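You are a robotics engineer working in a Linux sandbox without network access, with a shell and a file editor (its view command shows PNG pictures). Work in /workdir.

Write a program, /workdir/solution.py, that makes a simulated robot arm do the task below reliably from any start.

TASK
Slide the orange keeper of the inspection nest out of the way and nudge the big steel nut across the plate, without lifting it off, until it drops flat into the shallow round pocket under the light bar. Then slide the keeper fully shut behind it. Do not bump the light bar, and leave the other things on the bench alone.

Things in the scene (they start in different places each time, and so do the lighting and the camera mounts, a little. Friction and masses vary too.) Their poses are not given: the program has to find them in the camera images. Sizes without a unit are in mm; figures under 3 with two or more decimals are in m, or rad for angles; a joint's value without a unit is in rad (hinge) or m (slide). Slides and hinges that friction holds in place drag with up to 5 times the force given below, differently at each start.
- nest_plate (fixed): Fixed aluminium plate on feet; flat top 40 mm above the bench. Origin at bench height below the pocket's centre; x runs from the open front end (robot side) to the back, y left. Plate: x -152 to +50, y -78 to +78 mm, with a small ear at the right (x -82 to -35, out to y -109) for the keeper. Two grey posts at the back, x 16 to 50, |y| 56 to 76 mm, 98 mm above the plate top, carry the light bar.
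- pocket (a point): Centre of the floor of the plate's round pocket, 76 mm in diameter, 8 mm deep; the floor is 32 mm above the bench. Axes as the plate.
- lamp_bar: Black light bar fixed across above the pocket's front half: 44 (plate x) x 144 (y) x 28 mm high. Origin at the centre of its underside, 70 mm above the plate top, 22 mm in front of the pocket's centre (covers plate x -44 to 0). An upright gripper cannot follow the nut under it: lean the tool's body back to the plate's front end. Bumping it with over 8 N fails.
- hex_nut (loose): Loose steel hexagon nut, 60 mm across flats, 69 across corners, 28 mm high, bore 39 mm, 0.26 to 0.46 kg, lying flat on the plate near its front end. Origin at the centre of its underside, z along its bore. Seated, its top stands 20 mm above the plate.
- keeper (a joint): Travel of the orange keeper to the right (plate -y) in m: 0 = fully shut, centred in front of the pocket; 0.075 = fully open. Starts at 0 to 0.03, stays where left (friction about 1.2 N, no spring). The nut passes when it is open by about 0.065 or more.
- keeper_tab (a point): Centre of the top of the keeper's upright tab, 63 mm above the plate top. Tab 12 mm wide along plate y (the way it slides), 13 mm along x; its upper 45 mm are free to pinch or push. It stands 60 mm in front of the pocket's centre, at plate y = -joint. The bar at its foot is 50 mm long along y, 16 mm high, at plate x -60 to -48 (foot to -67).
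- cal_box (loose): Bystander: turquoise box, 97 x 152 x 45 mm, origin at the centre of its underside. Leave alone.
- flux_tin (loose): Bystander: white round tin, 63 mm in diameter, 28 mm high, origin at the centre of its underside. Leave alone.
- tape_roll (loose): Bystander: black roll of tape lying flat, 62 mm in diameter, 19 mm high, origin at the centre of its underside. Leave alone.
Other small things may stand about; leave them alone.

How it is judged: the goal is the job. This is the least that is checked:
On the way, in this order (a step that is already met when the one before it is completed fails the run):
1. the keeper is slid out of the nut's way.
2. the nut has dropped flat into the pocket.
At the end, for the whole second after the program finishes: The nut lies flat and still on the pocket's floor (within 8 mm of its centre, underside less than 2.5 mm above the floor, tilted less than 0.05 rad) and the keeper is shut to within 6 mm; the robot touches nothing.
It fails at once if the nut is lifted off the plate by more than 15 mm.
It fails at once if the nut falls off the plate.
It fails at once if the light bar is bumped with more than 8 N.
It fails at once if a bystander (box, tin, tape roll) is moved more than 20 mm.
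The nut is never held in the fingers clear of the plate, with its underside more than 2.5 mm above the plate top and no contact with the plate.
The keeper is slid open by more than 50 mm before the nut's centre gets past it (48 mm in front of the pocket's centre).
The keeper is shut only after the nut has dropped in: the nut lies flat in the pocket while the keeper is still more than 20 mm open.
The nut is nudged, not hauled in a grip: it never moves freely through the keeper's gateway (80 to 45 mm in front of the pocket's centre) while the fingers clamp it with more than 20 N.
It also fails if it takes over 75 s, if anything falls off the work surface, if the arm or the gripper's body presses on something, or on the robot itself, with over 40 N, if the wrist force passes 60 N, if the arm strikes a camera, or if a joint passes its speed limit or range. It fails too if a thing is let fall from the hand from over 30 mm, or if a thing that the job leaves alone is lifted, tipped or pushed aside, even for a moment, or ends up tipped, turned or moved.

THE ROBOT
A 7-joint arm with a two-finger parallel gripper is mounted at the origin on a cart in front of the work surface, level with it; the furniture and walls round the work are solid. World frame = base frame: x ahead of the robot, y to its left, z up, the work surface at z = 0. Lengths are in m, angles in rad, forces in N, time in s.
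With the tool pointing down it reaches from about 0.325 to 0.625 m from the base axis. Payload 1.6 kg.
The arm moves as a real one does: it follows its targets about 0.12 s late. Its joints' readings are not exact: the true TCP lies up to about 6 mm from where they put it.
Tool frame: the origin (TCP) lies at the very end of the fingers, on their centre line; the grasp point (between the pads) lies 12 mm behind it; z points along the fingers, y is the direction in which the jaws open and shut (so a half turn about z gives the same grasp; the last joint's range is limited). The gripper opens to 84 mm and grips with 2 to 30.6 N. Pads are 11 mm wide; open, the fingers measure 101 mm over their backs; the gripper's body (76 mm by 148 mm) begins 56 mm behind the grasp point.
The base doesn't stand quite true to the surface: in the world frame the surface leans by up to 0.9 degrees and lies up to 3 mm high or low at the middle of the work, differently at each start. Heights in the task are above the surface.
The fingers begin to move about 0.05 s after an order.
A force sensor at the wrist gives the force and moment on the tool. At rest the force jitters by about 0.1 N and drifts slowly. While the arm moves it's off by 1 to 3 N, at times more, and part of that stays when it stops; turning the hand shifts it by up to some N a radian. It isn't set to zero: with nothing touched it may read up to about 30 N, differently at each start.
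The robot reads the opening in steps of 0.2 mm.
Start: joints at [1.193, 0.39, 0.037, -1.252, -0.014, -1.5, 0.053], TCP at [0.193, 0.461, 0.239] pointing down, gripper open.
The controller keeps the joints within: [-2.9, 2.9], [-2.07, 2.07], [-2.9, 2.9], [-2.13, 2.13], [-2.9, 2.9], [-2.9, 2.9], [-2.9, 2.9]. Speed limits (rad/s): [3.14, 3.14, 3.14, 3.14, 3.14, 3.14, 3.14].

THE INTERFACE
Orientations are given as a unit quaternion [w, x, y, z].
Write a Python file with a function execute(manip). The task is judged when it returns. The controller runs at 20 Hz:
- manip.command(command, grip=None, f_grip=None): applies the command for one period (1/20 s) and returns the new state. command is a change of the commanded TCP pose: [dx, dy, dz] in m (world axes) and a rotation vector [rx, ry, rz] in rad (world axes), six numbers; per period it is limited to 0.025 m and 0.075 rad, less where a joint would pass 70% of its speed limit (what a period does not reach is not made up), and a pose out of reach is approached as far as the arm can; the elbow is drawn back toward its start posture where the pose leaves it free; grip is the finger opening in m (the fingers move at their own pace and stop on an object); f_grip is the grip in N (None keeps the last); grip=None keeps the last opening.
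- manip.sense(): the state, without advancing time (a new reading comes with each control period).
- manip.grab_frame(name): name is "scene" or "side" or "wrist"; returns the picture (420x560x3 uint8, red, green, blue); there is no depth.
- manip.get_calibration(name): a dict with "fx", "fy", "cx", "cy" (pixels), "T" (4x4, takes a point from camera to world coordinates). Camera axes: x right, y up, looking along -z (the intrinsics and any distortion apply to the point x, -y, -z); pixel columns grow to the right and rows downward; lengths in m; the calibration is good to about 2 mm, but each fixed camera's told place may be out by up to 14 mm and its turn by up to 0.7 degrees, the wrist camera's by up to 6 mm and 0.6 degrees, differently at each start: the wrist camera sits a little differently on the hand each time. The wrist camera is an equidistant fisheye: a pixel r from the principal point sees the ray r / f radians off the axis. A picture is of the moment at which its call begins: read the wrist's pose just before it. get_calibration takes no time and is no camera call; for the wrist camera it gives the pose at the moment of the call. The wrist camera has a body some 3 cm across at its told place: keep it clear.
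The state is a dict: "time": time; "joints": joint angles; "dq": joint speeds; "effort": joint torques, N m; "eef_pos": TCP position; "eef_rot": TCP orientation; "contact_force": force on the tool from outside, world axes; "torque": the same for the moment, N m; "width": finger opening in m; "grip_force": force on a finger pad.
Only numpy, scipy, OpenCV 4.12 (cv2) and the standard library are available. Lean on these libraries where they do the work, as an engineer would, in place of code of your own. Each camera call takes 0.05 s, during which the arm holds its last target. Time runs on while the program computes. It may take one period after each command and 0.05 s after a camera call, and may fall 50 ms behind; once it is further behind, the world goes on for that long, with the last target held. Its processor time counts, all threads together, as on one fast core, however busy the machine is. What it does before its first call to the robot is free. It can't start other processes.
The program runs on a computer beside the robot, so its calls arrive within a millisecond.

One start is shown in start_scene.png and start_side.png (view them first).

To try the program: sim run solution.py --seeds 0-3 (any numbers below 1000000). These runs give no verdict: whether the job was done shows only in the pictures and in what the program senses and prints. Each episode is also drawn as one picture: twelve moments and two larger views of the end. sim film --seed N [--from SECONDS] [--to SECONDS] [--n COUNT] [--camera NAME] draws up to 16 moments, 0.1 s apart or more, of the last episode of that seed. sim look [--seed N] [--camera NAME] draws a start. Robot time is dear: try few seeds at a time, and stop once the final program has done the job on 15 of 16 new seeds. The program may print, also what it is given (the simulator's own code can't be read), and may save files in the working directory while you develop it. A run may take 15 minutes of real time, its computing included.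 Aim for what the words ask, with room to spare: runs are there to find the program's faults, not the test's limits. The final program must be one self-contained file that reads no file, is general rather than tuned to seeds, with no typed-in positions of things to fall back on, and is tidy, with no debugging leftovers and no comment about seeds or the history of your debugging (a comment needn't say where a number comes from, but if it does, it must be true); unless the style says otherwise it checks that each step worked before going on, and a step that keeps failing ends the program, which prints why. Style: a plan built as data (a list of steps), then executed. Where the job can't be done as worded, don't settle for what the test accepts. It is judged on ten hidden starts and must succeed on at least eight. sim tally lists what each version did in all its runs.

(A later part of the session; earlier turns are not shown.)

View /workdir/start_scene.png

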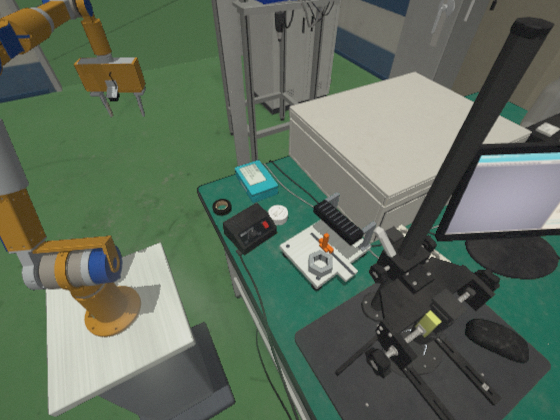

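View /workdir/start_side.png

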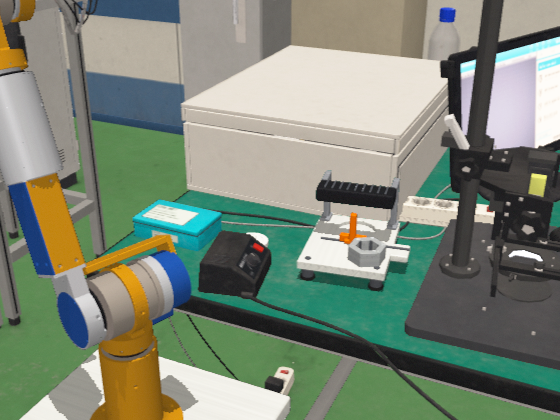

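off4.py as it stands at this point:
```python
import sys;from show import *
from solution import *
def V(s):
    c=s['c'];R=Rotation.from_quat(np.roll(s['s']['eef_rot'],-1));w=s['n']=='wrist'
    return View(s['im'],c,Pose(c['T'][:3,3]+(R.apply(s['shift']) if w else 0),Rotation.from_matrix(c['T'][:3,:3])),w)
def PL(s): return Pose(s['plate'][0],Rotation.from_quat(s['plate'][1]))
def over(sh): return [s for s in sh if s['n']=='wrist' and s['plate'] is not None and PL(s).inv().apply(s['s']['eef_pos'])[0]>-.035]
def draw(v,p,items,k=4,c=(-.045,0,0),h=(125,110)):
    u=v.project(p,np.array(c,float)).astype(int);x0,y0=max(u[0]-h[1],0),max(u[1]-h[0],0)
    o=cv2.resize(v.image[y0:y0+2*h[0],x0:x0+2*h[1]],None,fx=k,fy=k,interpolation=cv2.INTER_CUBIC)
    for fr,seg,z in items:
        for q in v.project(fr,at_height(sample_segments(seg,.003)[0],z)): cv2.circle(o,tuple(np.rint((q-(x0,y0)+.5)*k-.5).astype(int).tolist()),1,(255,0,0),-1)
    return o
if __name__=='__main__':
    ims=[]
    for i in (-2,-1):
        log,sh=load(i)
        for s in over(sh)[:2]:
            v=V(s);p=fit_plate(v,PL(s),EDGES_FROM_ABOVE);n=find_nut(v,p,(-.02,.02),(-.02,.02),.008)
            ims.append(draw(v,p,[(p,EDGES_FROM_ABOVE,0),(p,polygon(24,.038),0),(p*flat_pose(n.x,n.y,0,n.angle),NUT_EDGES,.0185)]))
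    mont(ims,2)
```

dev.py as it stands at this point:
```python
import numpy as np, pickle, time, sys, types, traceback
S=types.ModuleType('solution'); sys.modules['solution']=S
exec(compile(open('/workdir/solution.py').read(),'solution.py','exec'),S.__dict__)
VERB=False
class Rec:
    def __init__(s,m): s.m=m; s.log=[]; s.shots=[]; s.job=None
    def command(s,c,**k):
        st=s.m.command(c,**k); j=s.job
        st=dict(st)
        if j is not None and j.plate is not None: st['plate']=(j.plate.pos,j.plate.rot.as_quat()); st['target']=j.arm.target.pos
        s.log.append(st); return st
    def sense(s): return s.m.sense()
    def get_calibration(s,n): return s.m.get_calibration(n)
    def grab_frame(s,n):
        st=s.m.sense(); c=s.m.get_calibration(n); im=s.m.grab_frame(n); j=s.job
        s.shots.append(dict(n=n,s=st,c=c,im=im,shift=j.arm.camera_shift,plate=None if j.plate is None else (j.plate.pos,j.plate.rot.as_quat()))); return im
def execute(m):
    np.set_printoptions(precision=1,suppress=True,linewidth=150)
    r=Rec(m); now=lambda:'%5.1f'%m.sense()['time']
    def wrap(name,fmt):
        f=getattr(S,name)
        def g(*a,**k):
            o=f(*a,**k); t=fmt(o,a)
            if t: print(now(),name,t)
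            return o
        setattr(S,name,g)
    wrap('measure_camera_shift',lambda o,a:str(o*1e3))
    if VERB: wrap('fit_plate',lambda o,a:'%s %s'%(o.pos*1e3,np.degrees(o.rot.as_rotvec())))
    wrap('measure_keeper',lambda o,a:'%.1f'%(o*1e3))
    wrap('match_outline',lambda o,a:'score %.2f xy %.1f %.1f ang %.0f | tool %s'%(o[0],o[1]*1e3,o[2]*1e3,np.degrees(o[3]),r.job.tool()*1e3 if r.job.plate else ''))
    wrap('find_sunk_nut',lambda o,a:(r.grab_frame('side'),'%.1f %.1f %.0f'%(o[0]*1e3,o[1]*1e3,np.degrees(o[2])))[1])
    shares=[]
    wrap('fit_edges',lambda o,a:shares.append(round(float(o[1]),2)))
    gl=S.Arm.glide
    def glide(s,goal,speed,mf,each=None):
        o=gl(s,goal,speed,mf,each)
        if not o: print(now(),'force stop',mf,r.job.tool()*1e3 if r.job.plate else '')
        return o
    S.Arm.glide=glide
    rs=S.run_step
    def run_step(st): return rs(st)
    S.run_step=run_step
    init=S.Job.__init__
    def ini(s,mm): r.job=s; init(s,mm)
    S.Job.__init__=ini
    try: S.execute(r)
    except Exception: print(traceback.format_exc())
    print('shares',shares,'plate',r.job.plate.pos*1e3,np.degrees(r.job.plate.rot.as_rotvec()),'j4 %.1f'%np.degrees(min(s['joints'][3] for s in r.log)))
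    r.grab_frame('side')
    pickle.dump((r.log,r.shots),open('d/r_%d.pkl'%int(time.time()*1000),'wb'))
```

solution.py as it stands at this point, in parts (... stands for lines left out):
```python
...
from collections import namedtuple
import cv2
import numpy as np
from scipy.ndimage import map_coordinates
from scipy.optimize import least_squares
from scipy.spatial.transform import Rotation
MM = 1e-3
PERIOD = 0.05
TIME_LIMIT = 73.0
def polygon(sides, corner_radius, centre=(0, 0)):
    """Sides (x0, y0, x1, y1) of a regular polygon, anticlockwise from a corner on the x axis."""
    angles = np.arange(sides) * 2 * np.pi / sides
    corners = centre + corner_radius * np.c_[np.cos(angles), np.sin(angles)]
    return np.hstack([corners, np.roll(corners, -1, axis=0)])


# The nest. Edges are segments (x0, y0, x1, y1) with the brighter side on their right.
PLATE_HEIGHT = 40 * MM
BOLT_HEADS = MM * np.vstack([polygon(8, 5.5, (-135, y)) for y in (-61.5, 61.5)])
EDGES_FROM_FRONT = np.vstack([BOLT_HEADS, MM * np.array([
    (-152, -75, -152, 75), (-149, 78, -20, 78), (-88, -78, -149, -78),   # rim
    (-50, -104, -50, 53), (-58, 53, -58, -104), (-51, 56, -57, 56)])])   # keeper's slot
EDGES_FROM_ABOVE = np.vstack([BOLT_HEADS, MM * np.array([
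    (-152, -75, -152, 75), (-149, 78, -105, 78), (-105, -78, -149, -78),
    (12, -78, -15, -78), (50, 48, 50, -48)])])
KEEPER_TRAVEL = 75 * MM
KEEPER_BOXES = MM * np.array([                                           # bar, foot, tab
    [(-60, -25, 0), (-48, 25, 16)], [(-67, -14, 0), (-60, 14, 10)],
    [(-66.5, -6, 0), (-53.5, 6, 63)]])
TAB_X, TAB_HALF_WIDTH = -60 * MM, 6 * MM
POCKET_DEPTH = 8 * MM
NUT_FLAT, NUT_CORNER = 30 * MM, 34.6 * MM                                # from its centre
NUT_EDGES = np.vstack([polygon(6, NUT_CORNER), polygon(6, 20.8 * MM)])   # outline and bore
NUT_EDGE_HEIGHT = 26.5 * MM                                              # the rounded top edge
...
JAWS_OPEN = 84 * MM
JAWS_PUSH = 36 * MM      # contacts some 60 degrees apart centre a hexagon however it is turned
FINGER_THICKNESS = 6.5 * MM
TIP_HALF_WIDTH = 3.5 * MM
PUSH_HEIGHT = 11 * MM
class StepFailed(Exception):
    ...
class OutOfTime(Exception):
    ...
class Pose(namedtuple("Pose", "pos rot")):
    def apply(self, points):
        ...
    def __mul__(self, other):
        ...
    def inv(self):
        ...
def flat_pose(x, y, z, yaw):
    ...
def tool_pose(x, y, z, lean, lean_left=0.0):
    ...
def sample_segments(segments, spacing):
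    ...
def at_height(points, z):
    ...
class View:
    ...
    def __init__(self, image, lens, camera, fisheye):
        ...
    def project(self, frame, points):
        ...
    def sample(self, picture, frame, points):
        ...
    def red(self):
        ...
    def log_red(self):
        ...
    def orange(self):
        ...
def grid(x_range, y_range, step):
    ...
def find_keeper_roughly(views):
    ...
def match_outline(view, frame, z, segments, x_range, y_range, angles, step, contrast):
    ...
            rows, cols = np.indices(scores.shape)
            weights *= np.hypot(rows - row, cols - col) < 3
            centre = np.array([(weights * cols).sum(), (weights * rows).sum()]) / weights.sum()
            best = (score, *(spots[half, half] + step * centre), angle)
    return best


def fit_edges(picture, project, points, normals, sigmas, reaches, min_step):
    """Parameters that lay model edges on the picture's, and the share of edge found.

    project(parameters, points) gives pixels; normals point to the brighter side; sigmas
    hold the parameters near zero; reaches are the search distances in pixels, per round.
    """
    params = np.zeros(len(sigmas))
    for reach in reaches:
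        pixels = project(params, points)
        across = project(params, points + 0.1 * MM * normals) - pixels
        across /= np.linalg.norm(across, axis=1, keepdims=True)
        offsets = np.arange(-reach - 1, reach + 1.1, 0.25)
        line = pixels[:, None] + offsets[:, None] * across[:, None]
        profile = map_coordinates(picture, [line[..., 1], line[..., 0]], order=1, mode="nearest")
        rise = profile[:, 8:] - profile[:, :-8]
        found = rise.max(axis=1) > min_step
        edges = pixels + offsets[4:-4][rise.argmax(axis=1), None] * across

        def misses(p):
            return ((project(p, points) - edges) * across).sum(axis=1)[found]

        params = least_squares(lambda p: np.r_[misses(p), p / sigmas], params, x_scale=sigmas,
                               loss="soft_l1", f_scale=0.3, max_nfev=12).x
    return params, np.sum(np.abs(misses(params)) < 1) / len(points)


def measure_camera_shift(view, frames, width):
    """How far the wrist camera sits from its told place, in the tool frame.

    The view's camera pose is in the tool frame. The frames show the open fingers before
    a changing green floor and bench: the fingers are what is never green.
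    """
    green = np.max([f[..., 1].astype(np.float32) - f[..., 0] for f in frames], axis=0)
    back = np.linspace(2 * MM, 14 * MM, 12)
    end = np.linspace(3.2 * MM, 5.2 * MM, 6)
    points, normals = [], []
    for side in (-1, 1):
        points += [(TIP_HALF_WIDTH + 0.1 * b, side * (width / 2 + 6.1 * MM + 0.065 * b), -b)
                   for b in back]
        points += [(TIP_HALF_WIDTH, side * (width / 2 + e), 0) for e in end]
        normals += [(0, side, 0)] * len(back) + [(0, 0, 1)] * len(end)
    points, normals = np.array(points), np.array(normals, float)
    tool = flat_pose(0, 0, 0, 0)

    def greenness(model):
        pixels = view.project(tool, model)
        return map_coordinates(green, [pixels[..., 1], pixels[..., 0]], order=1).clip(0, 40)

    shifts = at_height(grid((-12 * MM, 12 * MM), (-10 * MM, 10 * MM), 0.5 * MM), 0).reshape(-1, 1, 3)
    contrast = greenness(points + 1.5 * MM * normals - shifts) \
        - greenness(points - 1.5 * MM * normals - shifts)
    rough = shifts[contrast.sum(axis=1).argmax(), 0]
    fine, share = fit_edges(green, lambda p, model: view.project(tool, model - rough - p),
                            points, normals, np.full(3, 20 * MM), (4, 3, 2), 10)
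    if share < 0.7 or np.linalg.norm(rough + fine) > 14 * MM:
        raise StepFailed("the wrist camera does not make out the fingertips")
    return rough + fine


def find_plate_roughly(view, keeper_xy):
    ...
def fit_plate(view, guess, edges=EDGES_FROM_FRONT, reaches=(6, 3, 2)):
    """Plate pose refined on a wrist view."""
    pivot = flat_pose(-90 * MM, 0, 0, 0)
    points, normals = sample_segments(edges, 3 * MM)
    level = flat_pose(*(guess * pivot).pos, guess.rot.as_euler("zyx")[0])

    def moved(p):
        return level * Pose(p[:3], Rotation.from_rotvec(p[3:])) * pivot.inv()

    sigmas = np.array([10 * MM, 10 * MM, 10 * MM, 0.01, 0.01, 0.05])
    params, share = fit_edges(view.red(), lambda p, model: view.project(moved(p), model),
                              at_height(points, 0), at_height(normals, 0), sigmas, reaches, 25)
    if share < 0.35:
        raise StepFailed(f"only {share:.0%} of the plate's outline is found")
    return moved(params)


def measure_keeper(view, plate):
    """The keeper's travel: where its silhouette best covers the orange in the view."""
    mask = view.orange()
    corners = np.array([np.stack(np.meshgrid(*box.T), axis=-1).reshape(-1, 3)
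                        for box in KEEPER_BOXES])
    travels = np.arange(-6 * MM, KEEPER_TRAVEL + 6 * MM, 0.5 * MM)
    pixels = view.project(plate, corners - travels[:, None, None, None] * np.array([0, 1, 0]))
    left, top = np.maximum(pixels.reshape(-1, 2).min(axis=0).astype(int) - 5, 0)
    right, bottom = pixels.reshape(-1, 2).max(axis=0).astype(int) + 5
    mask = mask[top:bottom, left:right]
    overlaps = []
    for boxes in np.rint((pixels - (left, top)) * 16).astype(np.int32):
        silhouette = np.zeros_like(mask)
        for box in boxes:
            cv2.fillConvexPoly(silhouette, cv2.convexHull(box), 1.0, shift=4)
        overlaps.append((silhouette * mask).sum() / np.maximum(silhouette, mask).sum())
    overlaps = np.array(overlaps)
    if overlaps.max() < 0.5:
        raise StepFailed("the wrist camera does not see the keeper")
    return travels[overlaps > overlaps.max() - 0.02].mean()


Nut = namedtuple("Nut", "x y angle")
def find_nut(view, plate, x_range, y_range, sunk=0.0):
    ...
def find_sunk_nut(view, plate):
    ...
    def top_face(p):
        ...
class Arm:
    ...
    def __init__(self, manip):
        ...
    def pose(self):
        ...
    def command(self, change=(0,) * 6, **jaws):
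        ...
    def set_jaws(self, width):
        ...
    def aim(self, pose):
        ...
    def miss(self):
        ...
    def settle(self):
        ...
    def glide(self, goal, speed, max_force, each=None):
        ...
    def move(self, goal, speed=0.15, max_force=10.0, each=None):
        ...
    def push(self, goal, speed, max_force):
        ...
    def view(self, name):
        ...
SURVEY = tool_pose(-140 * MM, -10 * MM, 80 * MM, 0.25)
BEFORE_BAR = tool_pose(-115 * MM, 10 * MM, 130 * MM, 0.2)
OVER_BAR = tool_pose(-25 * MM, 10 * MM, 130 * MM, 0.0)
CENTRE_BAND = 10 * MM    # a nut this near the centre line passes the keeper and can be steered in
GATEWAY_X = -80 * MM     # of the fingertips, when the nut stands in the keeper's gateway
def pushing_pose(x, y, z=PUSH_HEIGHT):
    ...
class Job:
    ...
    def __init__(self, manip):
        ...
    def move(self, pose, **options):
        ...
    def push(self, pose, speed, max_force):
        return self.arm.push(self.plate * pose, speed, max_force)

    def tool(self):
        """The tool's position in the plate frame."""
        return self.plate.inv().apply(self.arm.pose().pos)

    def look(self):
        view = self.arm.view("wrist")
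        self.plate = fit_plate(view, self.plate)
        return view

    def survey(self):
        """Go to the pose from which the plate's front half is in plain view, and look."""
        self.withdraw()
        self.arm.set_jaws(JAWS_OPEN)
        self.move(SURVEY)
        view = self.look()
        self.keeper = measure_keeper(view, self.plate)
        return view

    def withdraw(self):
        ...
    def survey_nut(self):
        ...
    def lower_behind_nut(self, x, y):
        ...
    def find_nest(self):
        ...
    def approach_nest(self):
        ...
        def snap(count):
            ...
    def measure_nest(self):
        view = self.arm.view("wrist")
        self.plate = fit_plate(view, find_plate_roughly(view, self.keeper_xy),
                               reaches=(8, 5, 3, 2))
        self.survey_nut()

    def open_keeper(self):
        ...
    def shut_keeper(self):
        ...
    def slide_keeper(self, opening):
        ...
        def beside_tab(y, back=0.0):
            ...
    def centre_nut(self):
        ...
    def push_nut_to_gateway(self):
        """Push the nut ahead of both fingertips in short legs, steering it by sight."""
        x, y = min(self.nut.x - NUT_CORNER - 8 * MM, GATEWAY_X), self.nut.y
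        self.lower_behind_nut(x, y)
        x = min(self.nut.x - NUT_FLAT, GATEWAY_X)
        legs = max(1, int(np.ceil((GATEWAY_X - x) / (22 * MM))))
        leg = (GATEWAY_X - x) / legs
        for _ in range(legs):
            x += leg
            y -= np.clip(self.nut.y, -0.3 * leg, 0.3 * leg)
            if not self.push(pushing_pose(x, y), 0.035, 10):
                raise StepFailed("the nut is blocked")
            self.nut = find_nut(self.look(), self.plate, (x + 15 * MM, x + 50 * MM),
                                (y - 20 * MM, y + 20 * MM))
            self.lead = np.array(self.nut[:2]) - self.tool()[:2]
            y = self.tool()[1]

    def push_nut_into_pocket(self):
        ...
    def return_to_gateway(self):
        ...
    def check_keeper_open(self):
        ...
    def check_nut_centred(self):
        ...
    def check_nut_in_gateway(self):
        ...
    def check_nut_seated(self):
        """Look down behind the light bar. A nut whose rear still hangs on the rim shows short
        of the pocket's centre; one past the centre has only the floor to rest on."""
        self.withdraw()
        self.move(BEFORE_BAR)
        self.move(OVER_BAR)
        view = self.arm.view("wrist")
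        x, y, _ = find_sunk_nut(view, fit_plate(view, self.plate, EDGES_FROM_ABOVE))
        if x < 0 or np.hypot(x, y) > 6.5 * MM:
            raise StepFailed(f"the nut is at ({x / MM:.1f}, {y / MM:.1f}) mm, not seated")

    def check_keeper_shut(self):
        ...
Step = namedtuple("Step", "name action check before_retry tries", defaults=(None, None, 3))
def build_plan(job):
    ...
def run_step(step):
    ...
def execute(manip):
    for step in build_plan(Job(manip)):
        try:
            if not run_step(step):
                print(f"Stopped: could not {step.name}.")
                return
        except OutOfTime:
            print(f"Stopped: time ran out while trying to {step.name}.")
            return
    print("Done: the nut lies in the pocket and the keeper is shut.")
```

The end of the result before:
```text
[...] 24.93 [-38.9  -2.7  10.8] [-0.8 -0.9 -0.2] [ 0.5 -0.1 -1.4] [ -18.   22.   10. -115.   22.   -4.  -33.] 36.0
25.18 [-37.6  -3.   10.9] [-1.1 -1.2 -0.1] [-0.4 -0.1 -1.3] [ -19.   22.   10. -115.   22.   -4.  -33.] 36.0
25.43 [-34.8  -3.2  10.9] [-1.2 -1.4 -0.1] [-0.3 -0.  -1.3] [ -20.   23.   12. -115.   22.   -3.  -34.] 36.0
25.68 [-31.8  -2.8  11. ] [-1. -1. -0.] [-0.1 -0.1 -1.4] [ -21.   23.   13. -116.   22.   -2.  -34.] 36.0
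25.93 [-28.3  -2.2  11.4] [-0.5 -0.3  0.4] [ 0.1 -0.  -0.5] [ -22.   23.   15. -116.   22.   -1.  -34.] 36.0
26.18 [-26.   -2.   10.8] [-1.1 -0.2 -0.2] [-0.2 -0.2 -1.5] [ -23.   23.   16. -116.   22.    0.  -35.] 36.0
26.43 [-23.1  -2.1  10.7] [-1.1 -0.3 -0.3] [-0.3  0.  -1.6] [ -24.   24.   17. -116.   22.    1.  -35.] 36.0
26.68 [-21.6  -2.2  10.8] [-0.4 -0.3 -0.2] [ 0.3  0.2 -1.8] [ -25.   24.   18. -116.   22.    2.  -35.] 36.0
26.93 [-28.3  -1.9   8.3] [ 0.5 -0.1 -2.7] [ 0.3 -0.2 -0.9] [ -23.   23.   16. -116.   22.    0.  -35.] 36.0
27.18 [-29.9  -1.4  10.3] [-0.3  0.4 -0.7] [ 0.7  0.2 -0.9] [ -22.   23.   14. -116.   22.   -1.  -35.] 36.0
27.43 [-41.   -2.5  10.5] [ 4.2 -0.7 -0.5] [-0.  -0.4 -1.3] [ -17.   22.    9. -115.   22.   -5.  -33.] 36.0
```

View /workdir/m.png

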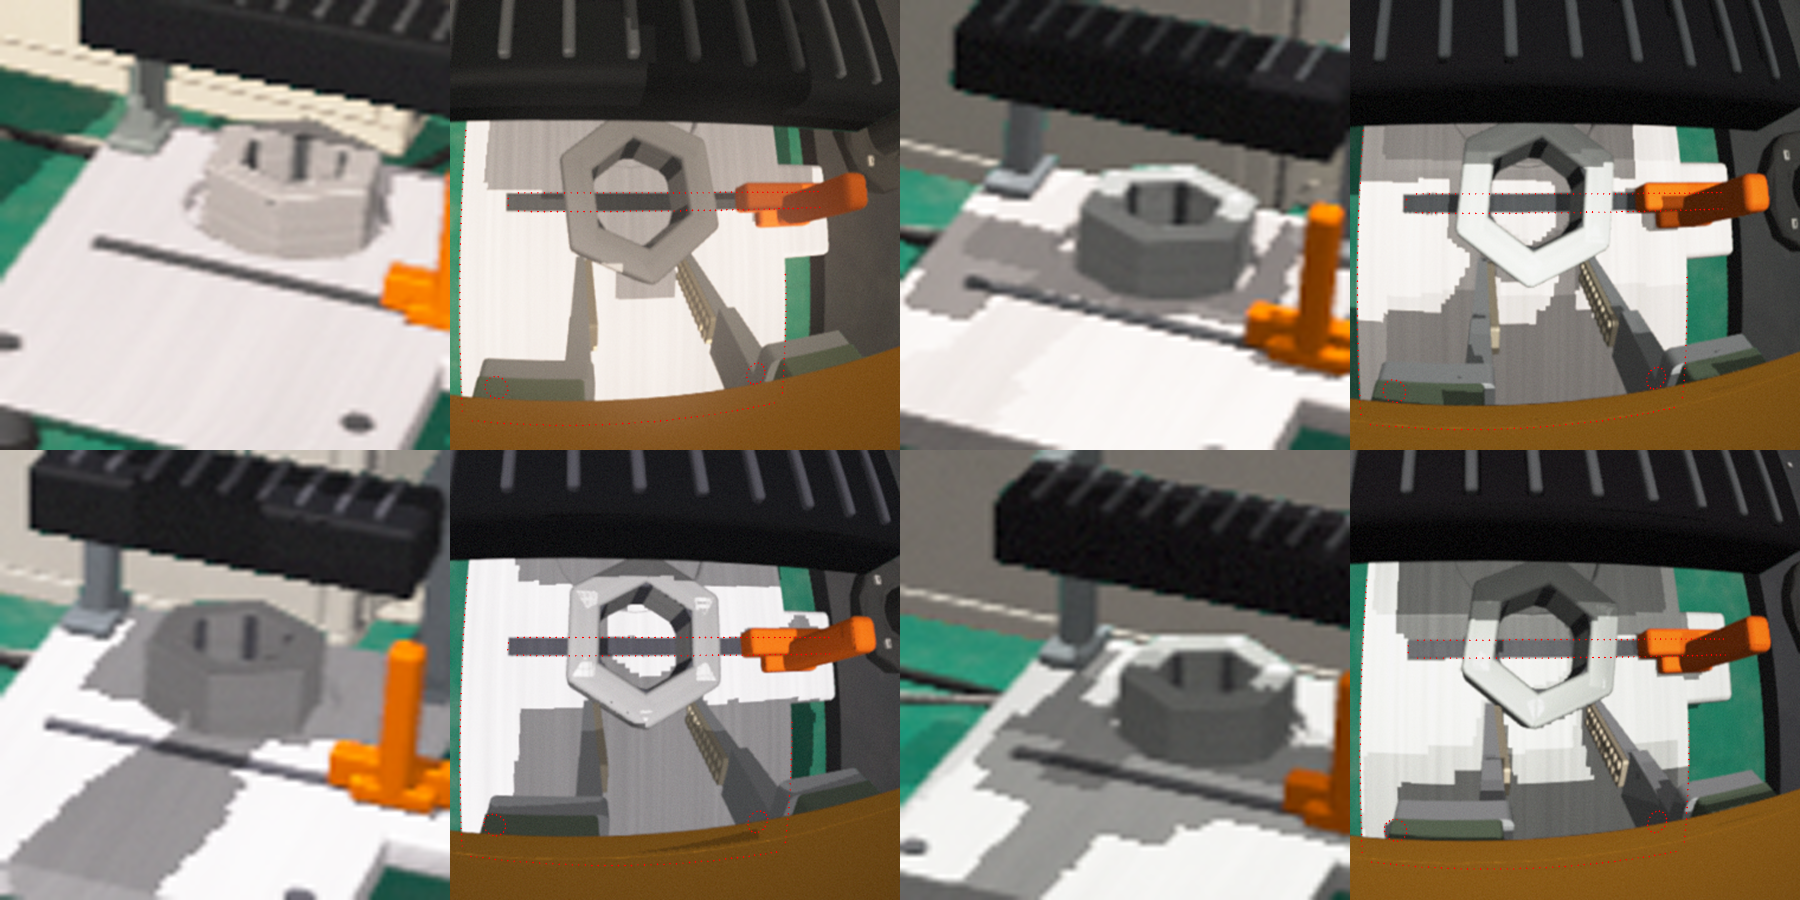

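```bash
cd /workdir; cat > off9.py <<'E'
from off4 import *
EB=MM*np.array([(-115,78,-35,78),(-86,-78,-115,-78),(-50,42,-50,54),(-58,54,-58,42),(-51,56,-57,56)])
def shift_plate(v,g):
    pts,nor=sample_segments(EB,2*MM)
    p,share=fit_edges(v.red(),lambda p,m:v.project(g,m+p),at_height(pts,0),at_height(nor,0),np.array([2*MM,2*MM,1*MM]),(5,3,2),25)
    return p,share
for i in range(len(glob.glob('d/r_*'))):
    log,sh=load(i);ss=[s for s in sh if s['n']=='wrist' and s['plate'] is not None and PL(s).inv().apply(s['s']['eef_pos'])[2]<.02]
    g=PL(ss[0]);print(i,[(np.round(p*1e3,1).tolist(),round(float(s_),2)) for p,s_ in (shift_plate(V(s),g) for s in ss)])
E
python3 off9.py
```

```text
0 [([-0.1, -0.7, -0.4], 0.96), ([-0.2, -1.2, -0.5], 0.96)]
1 [([0.0, -0.0, -0.8], 0.96), ([-0.0, -0.2, -0.8], 0.96), ([-0.1, -0.4, -0.5], 0.97), ([-0.1, -0.5, -0.6], 0.96)]
2 [([-0.1, 0.4, -0.7], 0.96), ([-0.4, 0.4, -0.6], 0.97), ([-0.0, 0.6, -0.7], 1.0)]
3 [([-0.2, 0.3, -0.7], 0.96), ([-0.0, 0.4, -0.6], 0.99), ([-0.0, 0.5, -0.7], 0.94)]
4 [([0.3, -0.1, -0.4], 0.94), ([0.1, -0.3, -0.5], 0.96), ([0.4, -0.6, -0.4], 0.96)]
5 [([0.3, -0.1, -0.6], 0.96), ([0.4, -0.2, -0.7], 0.96), ([0.2, -0.3, -0.5], 1.0), ([0.1, -0.5, -0.5], 0.99)]
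6 [([-0.1, -0.0, -1.1], 0.96), ([-0.3, -0.4, -1.1], 0.97), ([-0.5, -0.6, -1.0], 0.96)]
7 [([0.1, 0.1, -0.2], 0.94), ([-0.2, -0.0, -0.2], 0.96), ([-0.0, -0.4, -0.3], 0.99)]
8 [([-0.6, -0.1, -0.2], 0.96), ([-0.5, -0.2, -0.7], 0.96), ([-0.4, -0.3, -0.6], 0.96)]
9 [([-0.8, -0.1, -0.5], 0.9), ([-0.8, -0.5, -0.3], 0.87), ([-1.0, -0.8, -0.3], 0.87), ([-0.8, -0.9, -0.4], 0.91)]
```

```bash
cd /workdir; python3 - <<'E'
s=open('solution.py').read()
def rep(a,b):
    global s
    assert s.count(a)==1,a
    s=s.replace(a,b)
def between(a,b,new):
    global s
    i=s.index(a);j=s.index(b,i);s=s[:i]+new+s[j:]
rep("KEEPER_TRAVEL = 75","""EDGES_BESIDE_HAND = MM * np.array([
    (-115, 78, -35, 78), (-86, -78, -115, -78),
    (-50, 42, -50, 54), (-58, 54, -58, 42), (-51, 56, -57, 56)])
KEEPER_TRAVEL = 75""")
rep('''def measure_keeper(''','''def follow_plate(view, plate):
    """The plate's pose shifted a little to suit a view in which hand and nut hide most of it."""
    points, normals = sample_segments(EDGES_BESIDE_HAND, 2 * MM)
    shift, share = fit_edges(view.red(), lambda p, model: view.project(plate, model + p),
                             at_height(points, 0), at_height(normals, 0),
                             np.array([2 * MM, 2 * MM, 1 * MM]), (5, 3, 2), 25)
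    return plate * flat_pose(*shift, 0) if share > 0.6 else plate


def measure_keeper(''')
between("    def look(self):","    def survey(self)","")
rep("        view = self.look()\n","        view = self.arm.view(\"wrist\")\n        self.plate = fit_plate(view, self.plate)\n")
rep("            self.nut = find_nut(self.look(), self.plate,","            view = self.arm.view(\"wrist\")\n            self.plate = follow_plate(view, self.plate)\n            self.nut = find_nut(view, self.plate,")
rep('''        x, y, _ = find_sunk_nut(view, fit_plate(view, self.plate, EDGES_FROM_ABOVE))
''','''        self.nut = find_sunk_nut(view, fit_plate(view, self.plate, EDGES_FROM_ABOVE))
        x, y, _ = self.nut
''')
rep('''    for step in build_plan(Job(manip)):''','''    job = Job(manip)
    for step in build_plan(job):''')
rep('''    print("Done: the nut lies in the pocket and the keeper is shut.")''','''    print(f"Done: the nut lies in the pocket at ({job.nut.x / MM:.1f}, {job.nut.y / MM:.1f}) mm "
          f"and the keeper is shut to {job.keeper / MM:.1f} mm.")''')
open('solution.py','w').write(s)
E
for s in $(seq 100 129); do f=$(sim look --seed $s | awk '{print $2}'); cp $f d/look_$s.png; done
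python3 -c "
import glob,pickle,cv2,numpy as np
L={s:cv2.imread(f'd/look_{s}.png')[...,::-1].astype(float) for s in range(100,130)}
print([(i+1,min(L,key=lambda s:np.abs(L[s]-pickle.load(open(f,'rb'))['scene'][0]).mean())) for i,f in enumerate(sorted(glob.glob('d/s_*')))])"
```

```text
[(1, 103), (2, 102), (3, 101), (4, 100), (5, 104), (6, 106), (7, 105), (8, 107), (9, 108), (10, 110), (11, 109), (12, 111), (13, 112), (14, 113), (15, 114), (16, 115), (17, 116), (18, 117), (19, 118), (20, 119), (21, 121), (22, 120), (23, 122), (24, 123), (25, 124), (26, 125), (27, 126), (28, 127), (29, 128), (30, 129)]
```

```bash
cd /workdir; sim run dev.py --seeds 102,106,112,113,117,126 | grep -v "measure_keeper\|drawn"
```

```text
seed 102: stopped at 9.50 s: the program stopped with an error, or used up its computing time (9.5 s)
  peaks (forces smoothed over 0.04 s; joint_speed as a share of its limit): {'wrist_N': 1.96, 'joint_speed': 0.26}
  printed:
    Traceback (most recent call last):
      File "/workdir/dev.py", line 48, in execute
        print('shares',shares,'plate',r.job.plate.pos*1e3,np.degrees(r.job.plate.rot.as_rotvec()),'j4 %.1f'%np.degrees(min(s['joints'][3] for s in r.log)))
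                                      ^^^^^^^^^^^^^^^
    AttributeError: 'NoneType' object has no attribute 'pos'
    approach the nest, try 1 of 3: the wrist camera does not make out the fingertips
    approach the nest, try 2 of 3: the wrist camera does not make out the fingertips
    approach the nest, try 3 of 3: the wrist camera does not make out the fingertips
    Stopped: could not approach the nest.
seed 106: ran (47.53 s, 0.08 s of it while the program computed)
  peaks (forces smoothed over 0.04 s; joint_speed as a share of its limit): {'wrist_N': 7.84, 'joint_speed': 0.31}
  printed:
      4.5 measure_camera_shift [-1.4 -1.1 -0.3]
      4.7 match_outline score 0.55 xy 0.0 -1.3 ang 0 | tool 
      5.9 match_outline score 0.55 xy -107.2 -28.9 ang 38 | tool [-138.3   -9.4   81.5]
     13.4 match_outline score 0.52 xy -106.7 -28.9 ang 38 | tool [-139.1  -10.9   81. ]
     20.6 match_outline score 0.55 xy -107.8 1.5 ang 45 | tool [-139.3   -9.7   81.1]
     23.7 match_outline score 0.59 xy -90.0 1.5 ang 48 | tool [-117.8   -0.1   12.4]
     24.5 match_outline score 0.57 xy -70.5 -0.5 ang 48 | tool [-98.4  -2.   12.1]
     25.3 match_outline score 0.53 xy -51.9 -0.3 ang 48 | tool [-79.3  -1.9  12. ]
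     34.3 match_outline score 0.50 xy 4.4 -1.8 ang 55 | tool [-23.8   9.5 131.5]
     34.4 find_sunk_nut 3.6 -1.6 54
    Done: the nut lies in the pocket at (3.6, -1.6) mm and the keeper is shut to 0.3 mm.
    shares [0.97, 0.83, 0.85, 0.84, 0.87, 0.96, 0.96, 0.96, 0.84, 0.68, 0.86, 0.87] plate [ 608.4 -137.3   38.1] [ 0.5 -0.1 -0.1] j4 -109.8
seed 112: ran (39.12 s, 0.07 s of it while the program computed)
  peaks (forces smoothed over 0.04 s; joint_speed as a share of its limit): {'wrist_N': 10.48, 'joint_speed': 0.34}
  printed:
      5.2 measure_camera_shift [-2.1 -3.8 -0.2]
      5.2 match_outline score 0.58 xy -4.3 14.7 ang -7 | tool 
      6.4 match_outline score 0.74 xy -121.4 -0.1 ang 5 | tool [-139.8  -11.7   82.3]
     12.9 match_outline score 0.73 xy -121.4 0.3 ang 5 | tool [-139.6   -8.6   80.1]
     13.5 match_outline score 0.75 xy -121.2 0.2 ang 5 | tool [-141.1  -10.7   79.5]
     16.2 match_outline score 0.71 xy -107.0 -0.7 ang 2 | tool [-134.    -0.7   11.5]
     17.0 match_outline score 0.74 xy -89.6 -0.1 ang 2 | tool [-116.    -0.    11.2]
     17.8 match_outline score 0.67 xy -72.2 -0.3 ang 2 | tool [-98.3  -0.2  11.3]
     18.6 match_outline score 0.59 xy -54.8 -0.1 ang 2 | tool [-80.7   0.   11.5]
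     27.4 match_outline score 0.48 xy 3.8 -0.4 ang 2 | tool [-24.6  10.2 131.3]
     27.4 find_sunk_nut 2.9 -0.5 4
    Done: the nut lies in the pocket at (2.9, -0.5) mm and the keeper is shut to 0.0 mm.
    shares [0.81, 0.83, 0.83, 0.83, 0.83, 0.96, 0.96, 0.96, 0.96, 0.83, 0.6, 0.87, 0.86] plate [565.  -96.1  37.3] [-0.2  0.1 -7.7] j4 -119.0
seed 113: stopped at 9.45 s: the program stopped with an error, or used up its computing time (9.45 s)
  peaks (forces smoothed over 0.04 s; joint_speed as a share of its limit): {'wrist_N': 1.87, 'joint_speed': 0.27}
  printed:
    Traceback (most recent call last):
      File "/workdir/dev.py", line 48, in execute
        print('shares',shares,'plate',r.job.plate.pos*1e3,np.degrees(r.job.plate.rot.as_rotvec()),'j4 %.1f'%np.degrees(min(s['joints'][3] for s in r.log)))
                                      ^^^^^^^^^^^^^^^
    AttributeError: 'NoneType' object has no attribute 'pos'
    approach the nest, try 1 of 3: the wrist camera does not make out the fingertips
    approach the nest, try 2 of 3: the wrist camera does not make out the fingertips
    approach the nest, try 3 of 3: the wrist camera does not make out the fingertips
    Stopped: could not approach the nest.
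seed 117: ran (44.51 s, 0.06 s of it while the program computed)
  peaks (forces smoothed over 0.04 s; joint_speed as a share of its limit): {'wrist_N': 13.01, 'joint_speed': 0.32}
  printed:
      5.3 measure_camera_shift [-3.2 -0.7 -6.8]
      5.4 match_outline score 0.58 xy 18.4 8.5 ang -1 | tool 
      6.6 match_outline score 0.53 xy -114.1 -16.2 ang 53 | tool [-139.1  -10.9   82.4]
     15.0 match_outline score 0.53 xy -114.3 -16.3 ang 53 | tool [-139.4  -10.9   80.5]
     19.9 match_outline score 0.54 xy -114.0 0.5 ang 53 | tool [-140.   -10.6   80. ]
     22.6 match_outline score 0.68 xy -96.2 0.3 ang 53 | tool [-122.9   -0.5   11.6]
     23.5 match_outline score 0.58 xy -75.2 -0.2 ang 53 | tool [-101.5   -0.9   11.3]
     24.4 match_outline score 0.59 xy -54.2 -0.1 ang 53 | tool [-80.2  -0.7  11.1]
     32.7 match_outline score 0.48 xy 5.1 -1.0 ang 55 | tool [-24.4  10.4 131.1]
     32.8 find_sunk_nut 3.6 -0.7 56
    Done: the nut lies in the pocket at (3.6, -0.7) mm and the keeper is shut to 0.0 mm.
    shares [0.97, 0.89, 0.87, 0.87, 0.87, 0.96, 0.96, 0.96, 0.83, 0.7, 0.87, 0.87] plate [ 603.2 -132.2   37.7] [ 0.   0.2 -1.9] j4 -111.2
seed 126: ran (43.45 s)
  peaks (forces smoothed over 0.04 s; joint_speed as a share of its limit): {'wrist_N': 13.8, 'joint_speed': 0.35}
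  printed:
      5.2 measure_camera_shift [ 0.1  1.6 -1.9]
      5.3 match_outline score 0.51 xy -8.0 -8.0 ang 10 | tool 
      6.4 match_outline score 0.71 xy -119.8 -31.5 ang 7 | tool [-139.1  -11.3   82.3]
     13.3 match_outline score 0.70 xy -119.7 -31.4 ang 7 | tool [-139.6   -9.5   80.5]
     18.7 match_outline score 0.65 xy -113.9 -0.7 ang 58 | tool [-141.3   -9.9   80. ]
     21.4 match_outline score 0.69 xy -95.8 0.5 ang 0 | tool [-122.3   -0.1   11.9]
     22.2 match_outline score 0.65 xy -76.1 -0.2 ang 0 | tool [-102.    -0.6   11.3]
     23.5 match_outline score 0.53 xy -54.2 -0.6 ang 0 | tool [-79.8  -0.6  11. ]
     32.7 match_outline score 0.52 xy 3.5 -0.7 ang 2 | tool [-24.5  10.4 131.1]
     32.8 find_sunk_nut 3.7 -2.0 2
    Done: the nut lies in the pocket at (3.7, -2.0) mm and the keeper is shut to 0.0 mm.
    shares [0.86, 0.76, 0.78, 0.77, 0.86, 0.96, 0.94, 0.96, 0.78, 0.46, 0.85, 0.88] plate [559.9 -92.6  40.8] [-1.  -0.1  9.6] j4 -115.9
6 run
```

```bash
cd /workdir; sed -i "s/^    print('shares'/    if r.job.plate: print('shares'/" dev.py; sed 's/^    try: S.execute(r)/    S.build_plan=(lambda b:lambda j:[s._replace(tries=1) for s in b(j)[:2]])(S.build_plan)\n&/' dev.py > dev2.py; sim run dev2.py --seeds 102,113 | grep -v drawn
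cat > off10.py <<'E'
from off4 import *
import solution as S
def data(i):
    log,sh=load(i);w=[s for s in sh if s['n']=='wrist' and s['plate'] is None and not s['shift'].any()]
    s=w[-1];v=V(s);v.camera=Pose(s['s']['eef_pos'],Rotation.from_quat(np.roll(s['s']['eef_rot'],-1))).inv()*v.camera
    return v,[s['im'] for s in w],s['s']['width']
if __name__=='__main__':
  ims=[]
  for i in (-1,-2,-3):
    v,fr,w=data(i);g=np.max([f[...,1].astype('f')-f[...,0] for f in fr],0)
    z=lambda a:cv2.resize(a[240:330,190:480],None,fx=3,fy=3,interpolation=cv2.INTER_NEAREST)
    ims+=[z(np.dstack([(g*2+50).clip(0,255).astype('u1')]*3)),z(fr[-1])];print(len(fr),w)
  mont(ims,2)
E
python3 off10.py
```

View /workdir/m.png

```text
seed 102: ran (6.65 s)
  peaks (forces smoothed over 0.04 s; joint_speed as a share of its limit): {'wrist_N': 1.96, 'joint_speed': 0.26}
  printed:
    approach the nest, try 1 of 1: the wrist camera does not make out the fingertips
    Stopped: could not approach the nest.
seed 113: ran (6.6 s)
  peaks (forces smoothed over 0.04 s; joint_speed as a share of its limit): {'wrist_N': 1.87, 'joint_speed': 0.27}
  printed:
    approach the nest, try 1 of 1: the wrist camera does not make out the fingertips
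    Stopped: could not approach the nest.
2 run
13 0.084
13 0.084
13 0.084
```

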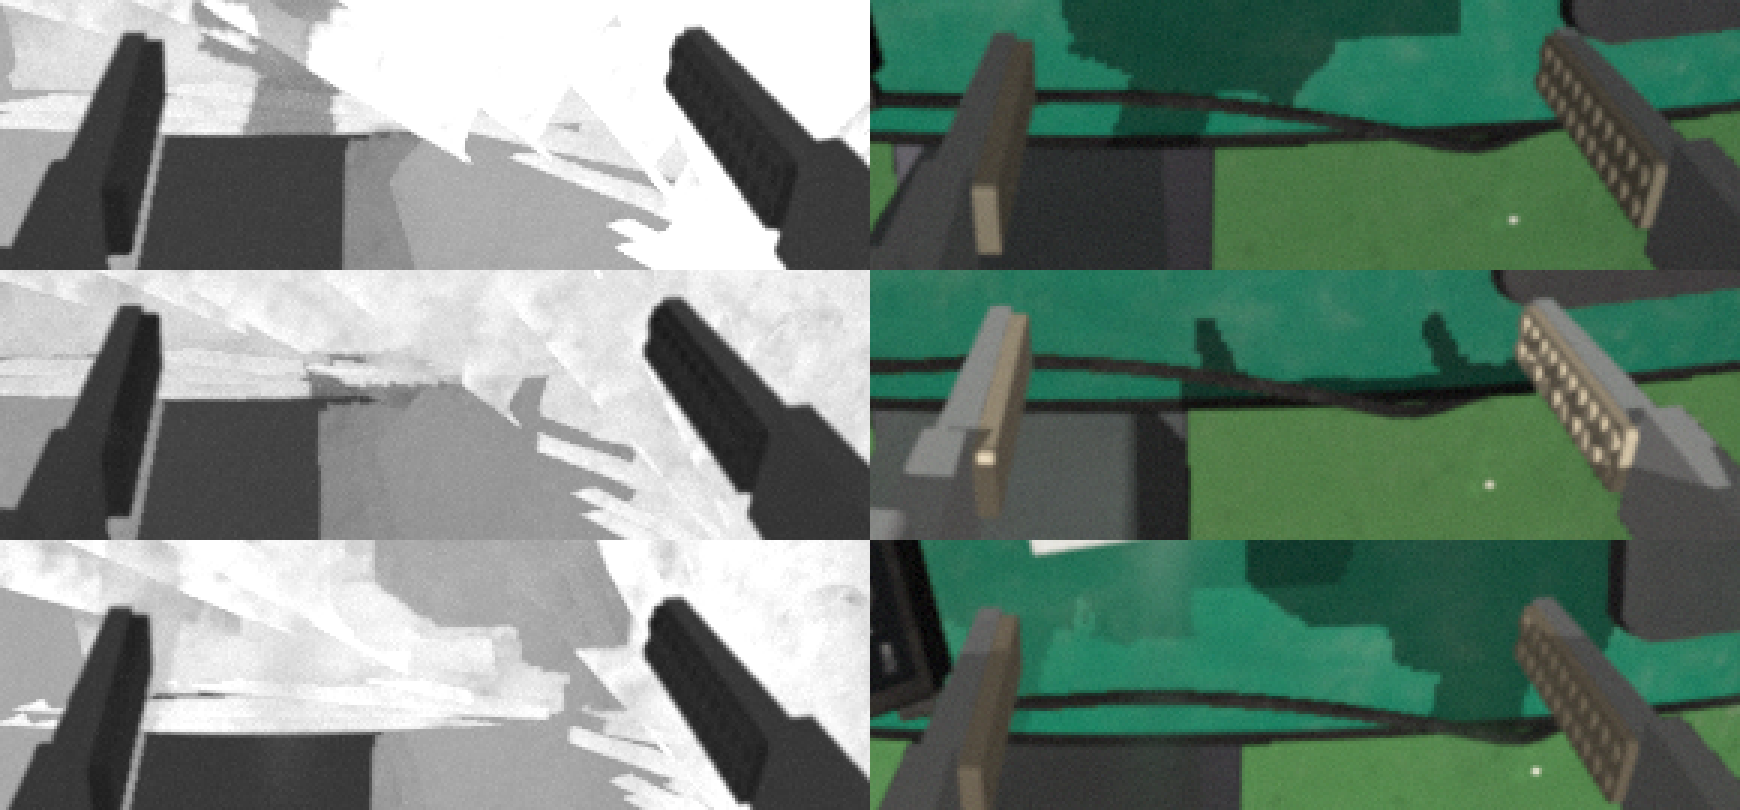

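```bash
cd /workdir; cat > off11.py <<'E'
from off10 import *
fe=S.fit_edges;last={}
def spy(pic,proj,pts,*a,**k):
    o=fe(pic,proj,pts,*a,**k);last.update(pic=pic,u=proj(o[0],pts),o=o);return o
S.fit_edges=spy;ims=[]
for i in range(len(glob.glob('d/r_*'))):
    v,fr,w=data(i)
    try:r=S.measure_camera_shift(v,fr,w)*1e3
    except StepFailed:r='FAIL'
    print(i,r,last['o'][0]*1e3,'%.2f'%last['o'][1])
    g=np.dstack([(last['pic']*2+50).clip(0,255).astype('u1')]*3)
    for u in np.split(last['u'],2):
        x,y=u.mean(0).astype(int)-14;o=cv2.resize(g[y:y+28,x:x+28],None,fx=8,fy=8,interpolation=cv2.INTER_CUBIC)
        for q in u:cv2.circle(o,tuple(np.rint((q-(x,y)+.5)*8-.5).astype(int).tolist()),2,(255,0,0),-1)
        ims.append(o)
mont(ims,8)
E
python3 off11.py
python3 - <<'E'
s=open('solution.py').read()
def rep(a,b):
    global s
    assert s.count(a)==1,a
    s=s.replace(a,b)
rep("def fit_edges(picture, project, points, normals, sigmas, reaches, min_step):","def fit_edges(picture, project, points, normals, sigmas, reaches, min_step, face=(0, 0, 1)):")
rep('''    project(parameters, points) gives pixels; normals point to the brighter side; sigmas
    hold the parameters near zero; reaches are the search distances in pixels, per round.
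''','''    project(parameters, points) gives pixels. The edges lie in a plane whose normal is face;
    their own normals point to the brighter side. sigmas hold the parameters near zero, and
    reaches are the search distances in pixels, one per round.
''')
rep('''        across = project(params, points + 0.1 * MM * normals) - pixels
''','''        along = project(params, points + 0.1 * MM * np.cross(face, normals)) - pixels
        brighter = project(params, points + 0.1 * MM * normals) - pixels
        across = np.c_[along[:, 1], -along[:, 0]]
        across *= (across * brighter).sum(axis=1, keepdims=True)
''')
rep('''    fine, share = fit_edges(green, lambda p, model: view.project(tool, model - rough - p),
                            points, normals, np.full(3, 20 * MM), (4, 3, 2), 10)
    if share < 0.7 or np.linalg.norm(rough + fine) > 14 * MM:
        raise StepFailed("the wrist camera does not make out the fingertips")
    return rough + fine
''','''    params, share = fit_edges(
        green, lambda p, model: view.project(flat_pose(*-(rough + p[:3]), p[3]), model),
        points, normals, np.array([20 * MM, 20 * MM, 20 * MM, 0.02]), (5, 4, 3, 2), 10, (1, 0, 0))
    shift = rough + params[:3]
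    if share < 0.6 or np.linalg.norm(shift) > 15 * MM:
        raise StepFailed("the wrist camera does not make out the fingertips")
    return shift
''')
open('solution.py','w').write(s)
E
python3 off11.py
```

View /workdir/m.png

```text
0 [ 2.2 -2.4 -0.1] [-0.3 -0.4 -0.1] 0.89
1 [ 1.5  3.4 -0.6] [-0.  -0.1 -0.6] 0.86
2 [ 3.4 -1.3 -2. ] [ 0.4 -0.3 -2. ] 0.92
3 [ 3.4 -1.3 -2. ] [ 0.4 -0.3 -2. ] 0.92
4 [-2.2 -0.7 -5.4] [-0.2 -0.2 -5.4] 1.00
5 [-1.4 -0.7  0.7] [-1.4  0.3  0.7] 0.94
6 [ 0.6 -1.6 -1.1] [ 0.1 -0.1 -1.1] 0.83
7 [ 1.5 -1.   0.4] [-0.5 -0.   0.4] 0.83
8 [-4.8 -4.1  0.1] [-0.8 -0.1  0.1] 0.89
9 [-2.4 -5.8 -0.6] [ 0.1 -0.3 -0.6] 0.78
10 [-1.4 -1.1 -0.3] [-0.9 -0.1 -0.3] 0.97
11 [-2.1 -3.8 -0.2] [-0.1 -0.3 -0.2] 0.81
12 [-3.2 -0.7 -6.8] [-0.2 -0.7 -6.8] 0.97
13 [ 0.1  1.6 -1.9] [ 0.6 -0.4 -1.9] 0.86
14 FAIL [-0.  0.  0.] 0.00
15 FAIL [ 0.6 -0.5 -2.3] 0.69
0 [ 2.4 -2.3 -0.7] [-0.1 -0.3 -0.7 -7. ] 0.94
1 [ 1.6  3.5 -1. ] [ 0.1  0.  -1.  -5.9] 0.92
2 [ 3.6 -1.4 -2.1] [ 0.6 -0.4 -2.1  4.9] 0.94
3 [ 3.6 -1.4 -2.1] [ 0.6 -0.4 -2.1  4.9] 0.94
4 [-1.9 -0.5 -6.7] [ 0.1 -0.  -6.7 -6.3] 0.92
5 [-1.3 -0.7  0.7] [-1.3  0.3  0.7  0. ] 0.94
6 [ 0.6 -1.6 -1.2] [ 0.1 -0.1 -1.2 -3.7] 0.94
7 [ 1.5 -1.   0.2] [-0.5  0.   0.2 -5. ] 0.94
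8 [-4.8 -4.1  0.2] [-0.8 -0.1  0.2  1.9] 0.97
9 [-2.3 -5.7 -1.1] [ 0.2 -0.2 -1.1 -5.6] 0.94
10 [-1.2 -1.1 -0.3] [-0.7 -0.1 -0.3  1.4] 0.92
11 [-2.  -3.8 -0.9] [ 0.  -0.3 -0.9 -5.4] 0.94
12 [-3.  -0.7 -7.6] [ 0.  -0.7 -7.6  4.2] 0.92
13 [ 0.1  1.6 -1.9] [ 0.6 -0.4 -1.9 -0.3] 0.94
14 [-3.3  0.3 -7.3] [-0.8  0.3 -7.3  1.8] 0.94
15 [-6.1 -1.1 -1.6] [ 0.4 -0.6 -1.6 10.1] 0.92
```

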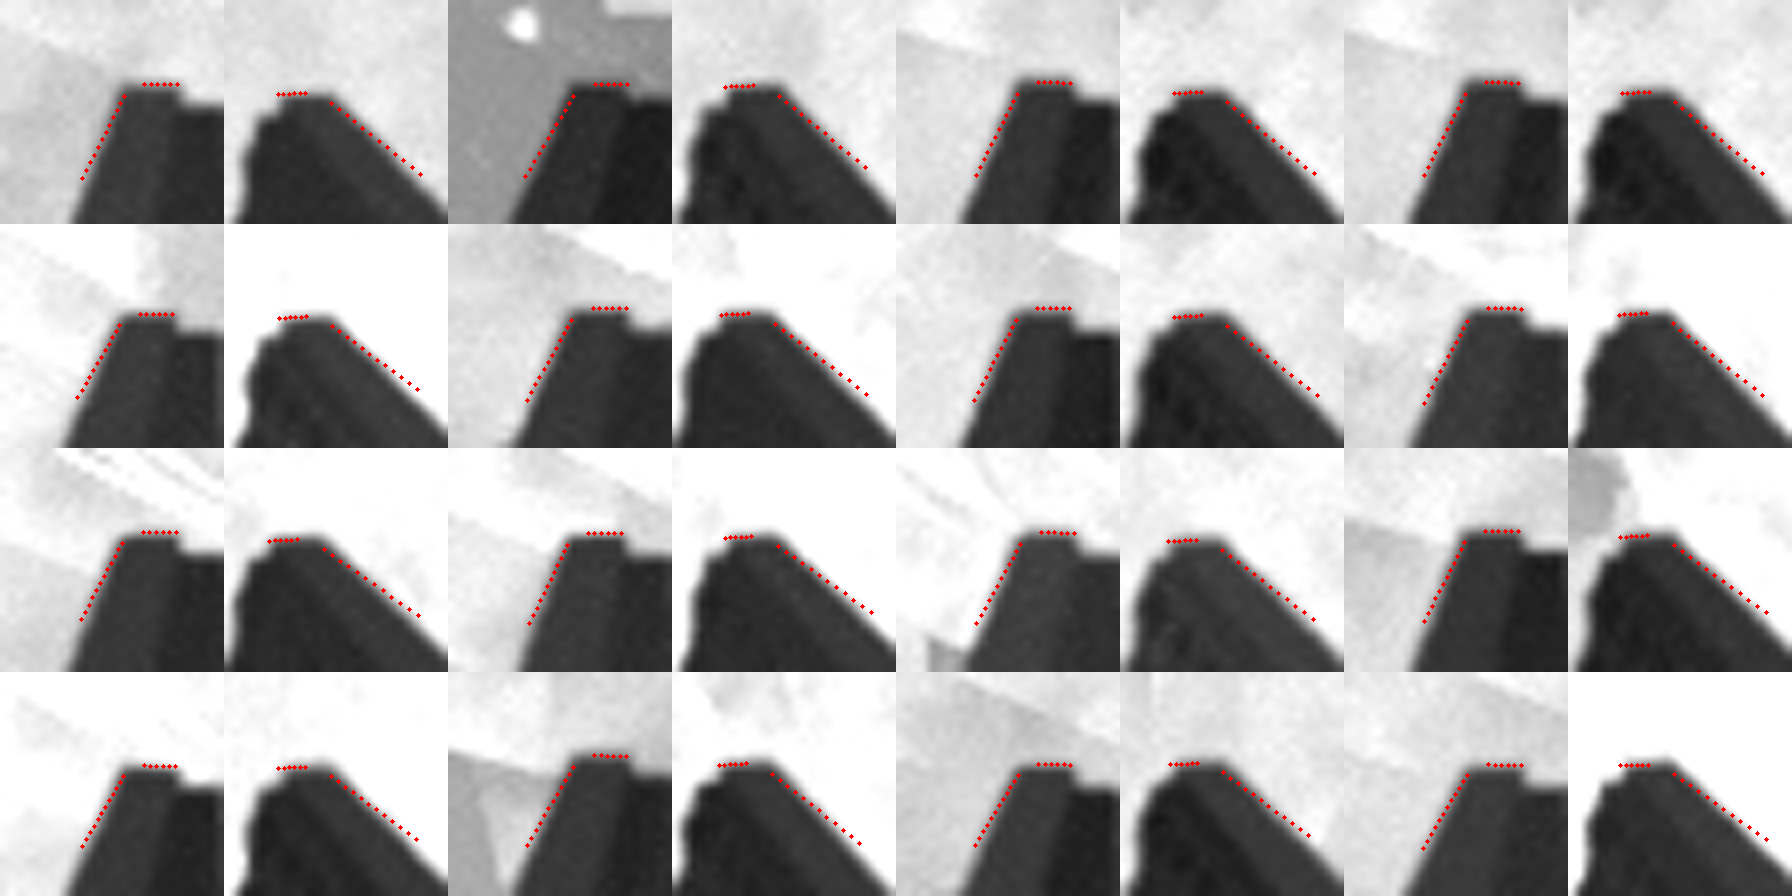

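```bash
cd /workdir; python3 - <<'E'
s=open('solution.py').read()
def rep(a,b):
    global s
    assert s.count(a)==1,a
    s=s.replace(a,b)
rep('''    shifts = at_height(grid((-12 * MM, 12 * MM), (-10 * MM, 10 * MM), 0.5 * MM), 0).reshape(-1, 1, 3)
''','''    shifts = MM * np.mgrid[-12:13, -10:11, -9:10:3].reshape(3, -1).T[:, None]
''')
rep("end = np.linspace(3.2 * MM, 5.2 * MM, 6)","end = np.linspace(3.8 * MM, 5.6 * MM, 6)")
open('solution.py','w').write(s)
s=open('dev.py').read()
s=s.replace("    try: S.execute(r)","""    def touch():
        j=r.job; y=-55e-3*np.sign(j.nut.y or 1)
        j.arm.set_jaws(0.0); j.move(S.pushing_pose(-.11,y,.04)); j.move(S.pushing_pose(-.11,y,.008),speed=.06)
        j.arm.glide(j.plate*S.pushing_pose(-.11,y,-.008),.006,3); print('touch',j.tool()*1e3)
    S.build_plan=(lambda b:lambda j:b(j)[:3]+[S.Step('t',touch)])(S.build_plan)
    try: S.execute(r)""")
open('dev3.py','w').write(s)
E
python3 off11.py; sim run dev3.py --seeds 102,113,105 | grep -v "drawn\|measure_k"
```

```text
0 [ 2.4 -2.3 -0.7] [-1.6  0.7  2.3 -7.2] 0.94
1 [ 1.6  3.5 -1.2] [ 0.6 -0.5 -1.2 -5.6] 0.94
2 [ 3.6 -1.3 -2.2] [-0.4 -0.3  0.8  4.2] 1.00
3 [ 3.6 -1.3 -2.2] [-0.4 -0.3  0.8  4.2] 1.00
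4 [-1.9 -0.5 -6.7] [ 0.1 -0.5 -0.7 -6.6] 0.94
5 [-1.3 -0.7  0.6] [-1.3  0.3  0.6 -0.3] 0.94
6 [ 0.6 -1.6 -1.3] [-1.4  0.4  1.7 -4.4] 0.97
7 [ 1.5 -1.   0. ] [-0.5  0.   0.  -6.4] 0.92
8 [-4.7 -4.1 -0. ] [-0.7 -0.1 -0.   0.4] 0.97
9 [-2.2 -5.7 -1.6] [-1.2  0.3  1.4 -6.5] 0.97
10 [-1.2 -1.1 -0.5] [-0.2 -0.1 -0.5  1.5] 0.97
11 [-2.  -3.7 -1.1] [ 0.   0.3 -1.1 -7.4] 0.94
12 [-2.9 -0.7 -7.9] [ 0.1 -0.7 -1.9  3.6] 0.94
13 [ 0.1  1.6 -2. ] [-0.9  0.6  1.  -0.5] 0.97
14 [-3.3  0.3 -7.2] [-1.3  0.3  1.8  1.9] 0.94
15 [-6.  -1.1 -1.9] [-1.  -0.1  1.1  8.8] 0.97
seed 102: ran (11.32 s, 0.07 s of it while the program computed)
  peaks (forces smoothed over 0.04 s; joint_speed as a share of its limit): {'wrist_N': 4.98, 'joint_speed': 0.26}
  printed:
      5.3 measure_camera_shift [-3.3  0.3 -7.2]
      5.4 match_outline score 0.63 xy 14.0 34.1 ang -3 | tool 
      6.6 match_outline score 0.74 xy -110.6 -2.5 ang 53 | tool [-139.8  -10.4   82. ]
     10.0 force stop 3 [-110.1   54.7    0.2]
    touch [-110.1   54.7    0.2]
    Done: the nut lies in the pocket at (-110.6, -2.5) mm and the keeper is shut to 29.5 mm.
    shares [0.94, 0.87, 0.86] plate [ 566.9 -110.8   36.5] [ 0.3  0.1 -2.9] j4 -115.8
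seed 113: ran (11.2 s)
  peaks (forces smoothed over 0.04 s; joint_speed as a share of its limit): {'wrist_N': 7.09, 'joint_speed': 0.27}
  printed:
      5.2 measure_camera_shift [-6.  -1.1 -1.9]
      5.3 match_outline score 0.60 xy 12.0 -14.0 ang 3 | tool 
      6.4 match_outline score 0.66 xy -114.9 40.0 ang 30 | tool [-141.2  -11.8   81.8]
      9.8 force stop 3 [-110.1  -55.2   -0.4]
    touch [-110.1  -55.2   -0.4]
    Done: the nut lies in the pocket at (-114.9, 40.0) mm and the keeper is shut to 1.3 mm.
    shares [0.97, 0.84, 0.8] plate [ 563.1 -133.5   39.6] [-0.2  0.8  2.6] j4 -107.1
seed 105: ran (11.2 s, 0.05 s of it while the program computed)
  peaks (forces smoothed over 0.04 s; joint_speed as a share of its limit): {'wrist_N': 5.73, 'joint_speed': 0.21}
  printed:
      5.2 measure_camera_shift [-2.2 -5.7 -1.6]
      5.3 match_outline score 0.55 xy 3.8 21.1 ang 1 | tool 
      6.4 match_outline score 0.72 xy -115.5 -23.4 ang 45 | tool [-138.9   -9.8   82.1]
      9.8 force stop 3 [-110.    54.6   -0.2]
    touch [-110.    54.6   -0.2]
    Done: the nut lies in the pocket at (-115.5, -23.4) mm and the keeper is shut to 18.3 mm.
    shares [0.97, 0.87, 0.78] plate [591.3 -88.7  41.6] [-0.   0.6  1.3] j4 -112.1
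3 run
```

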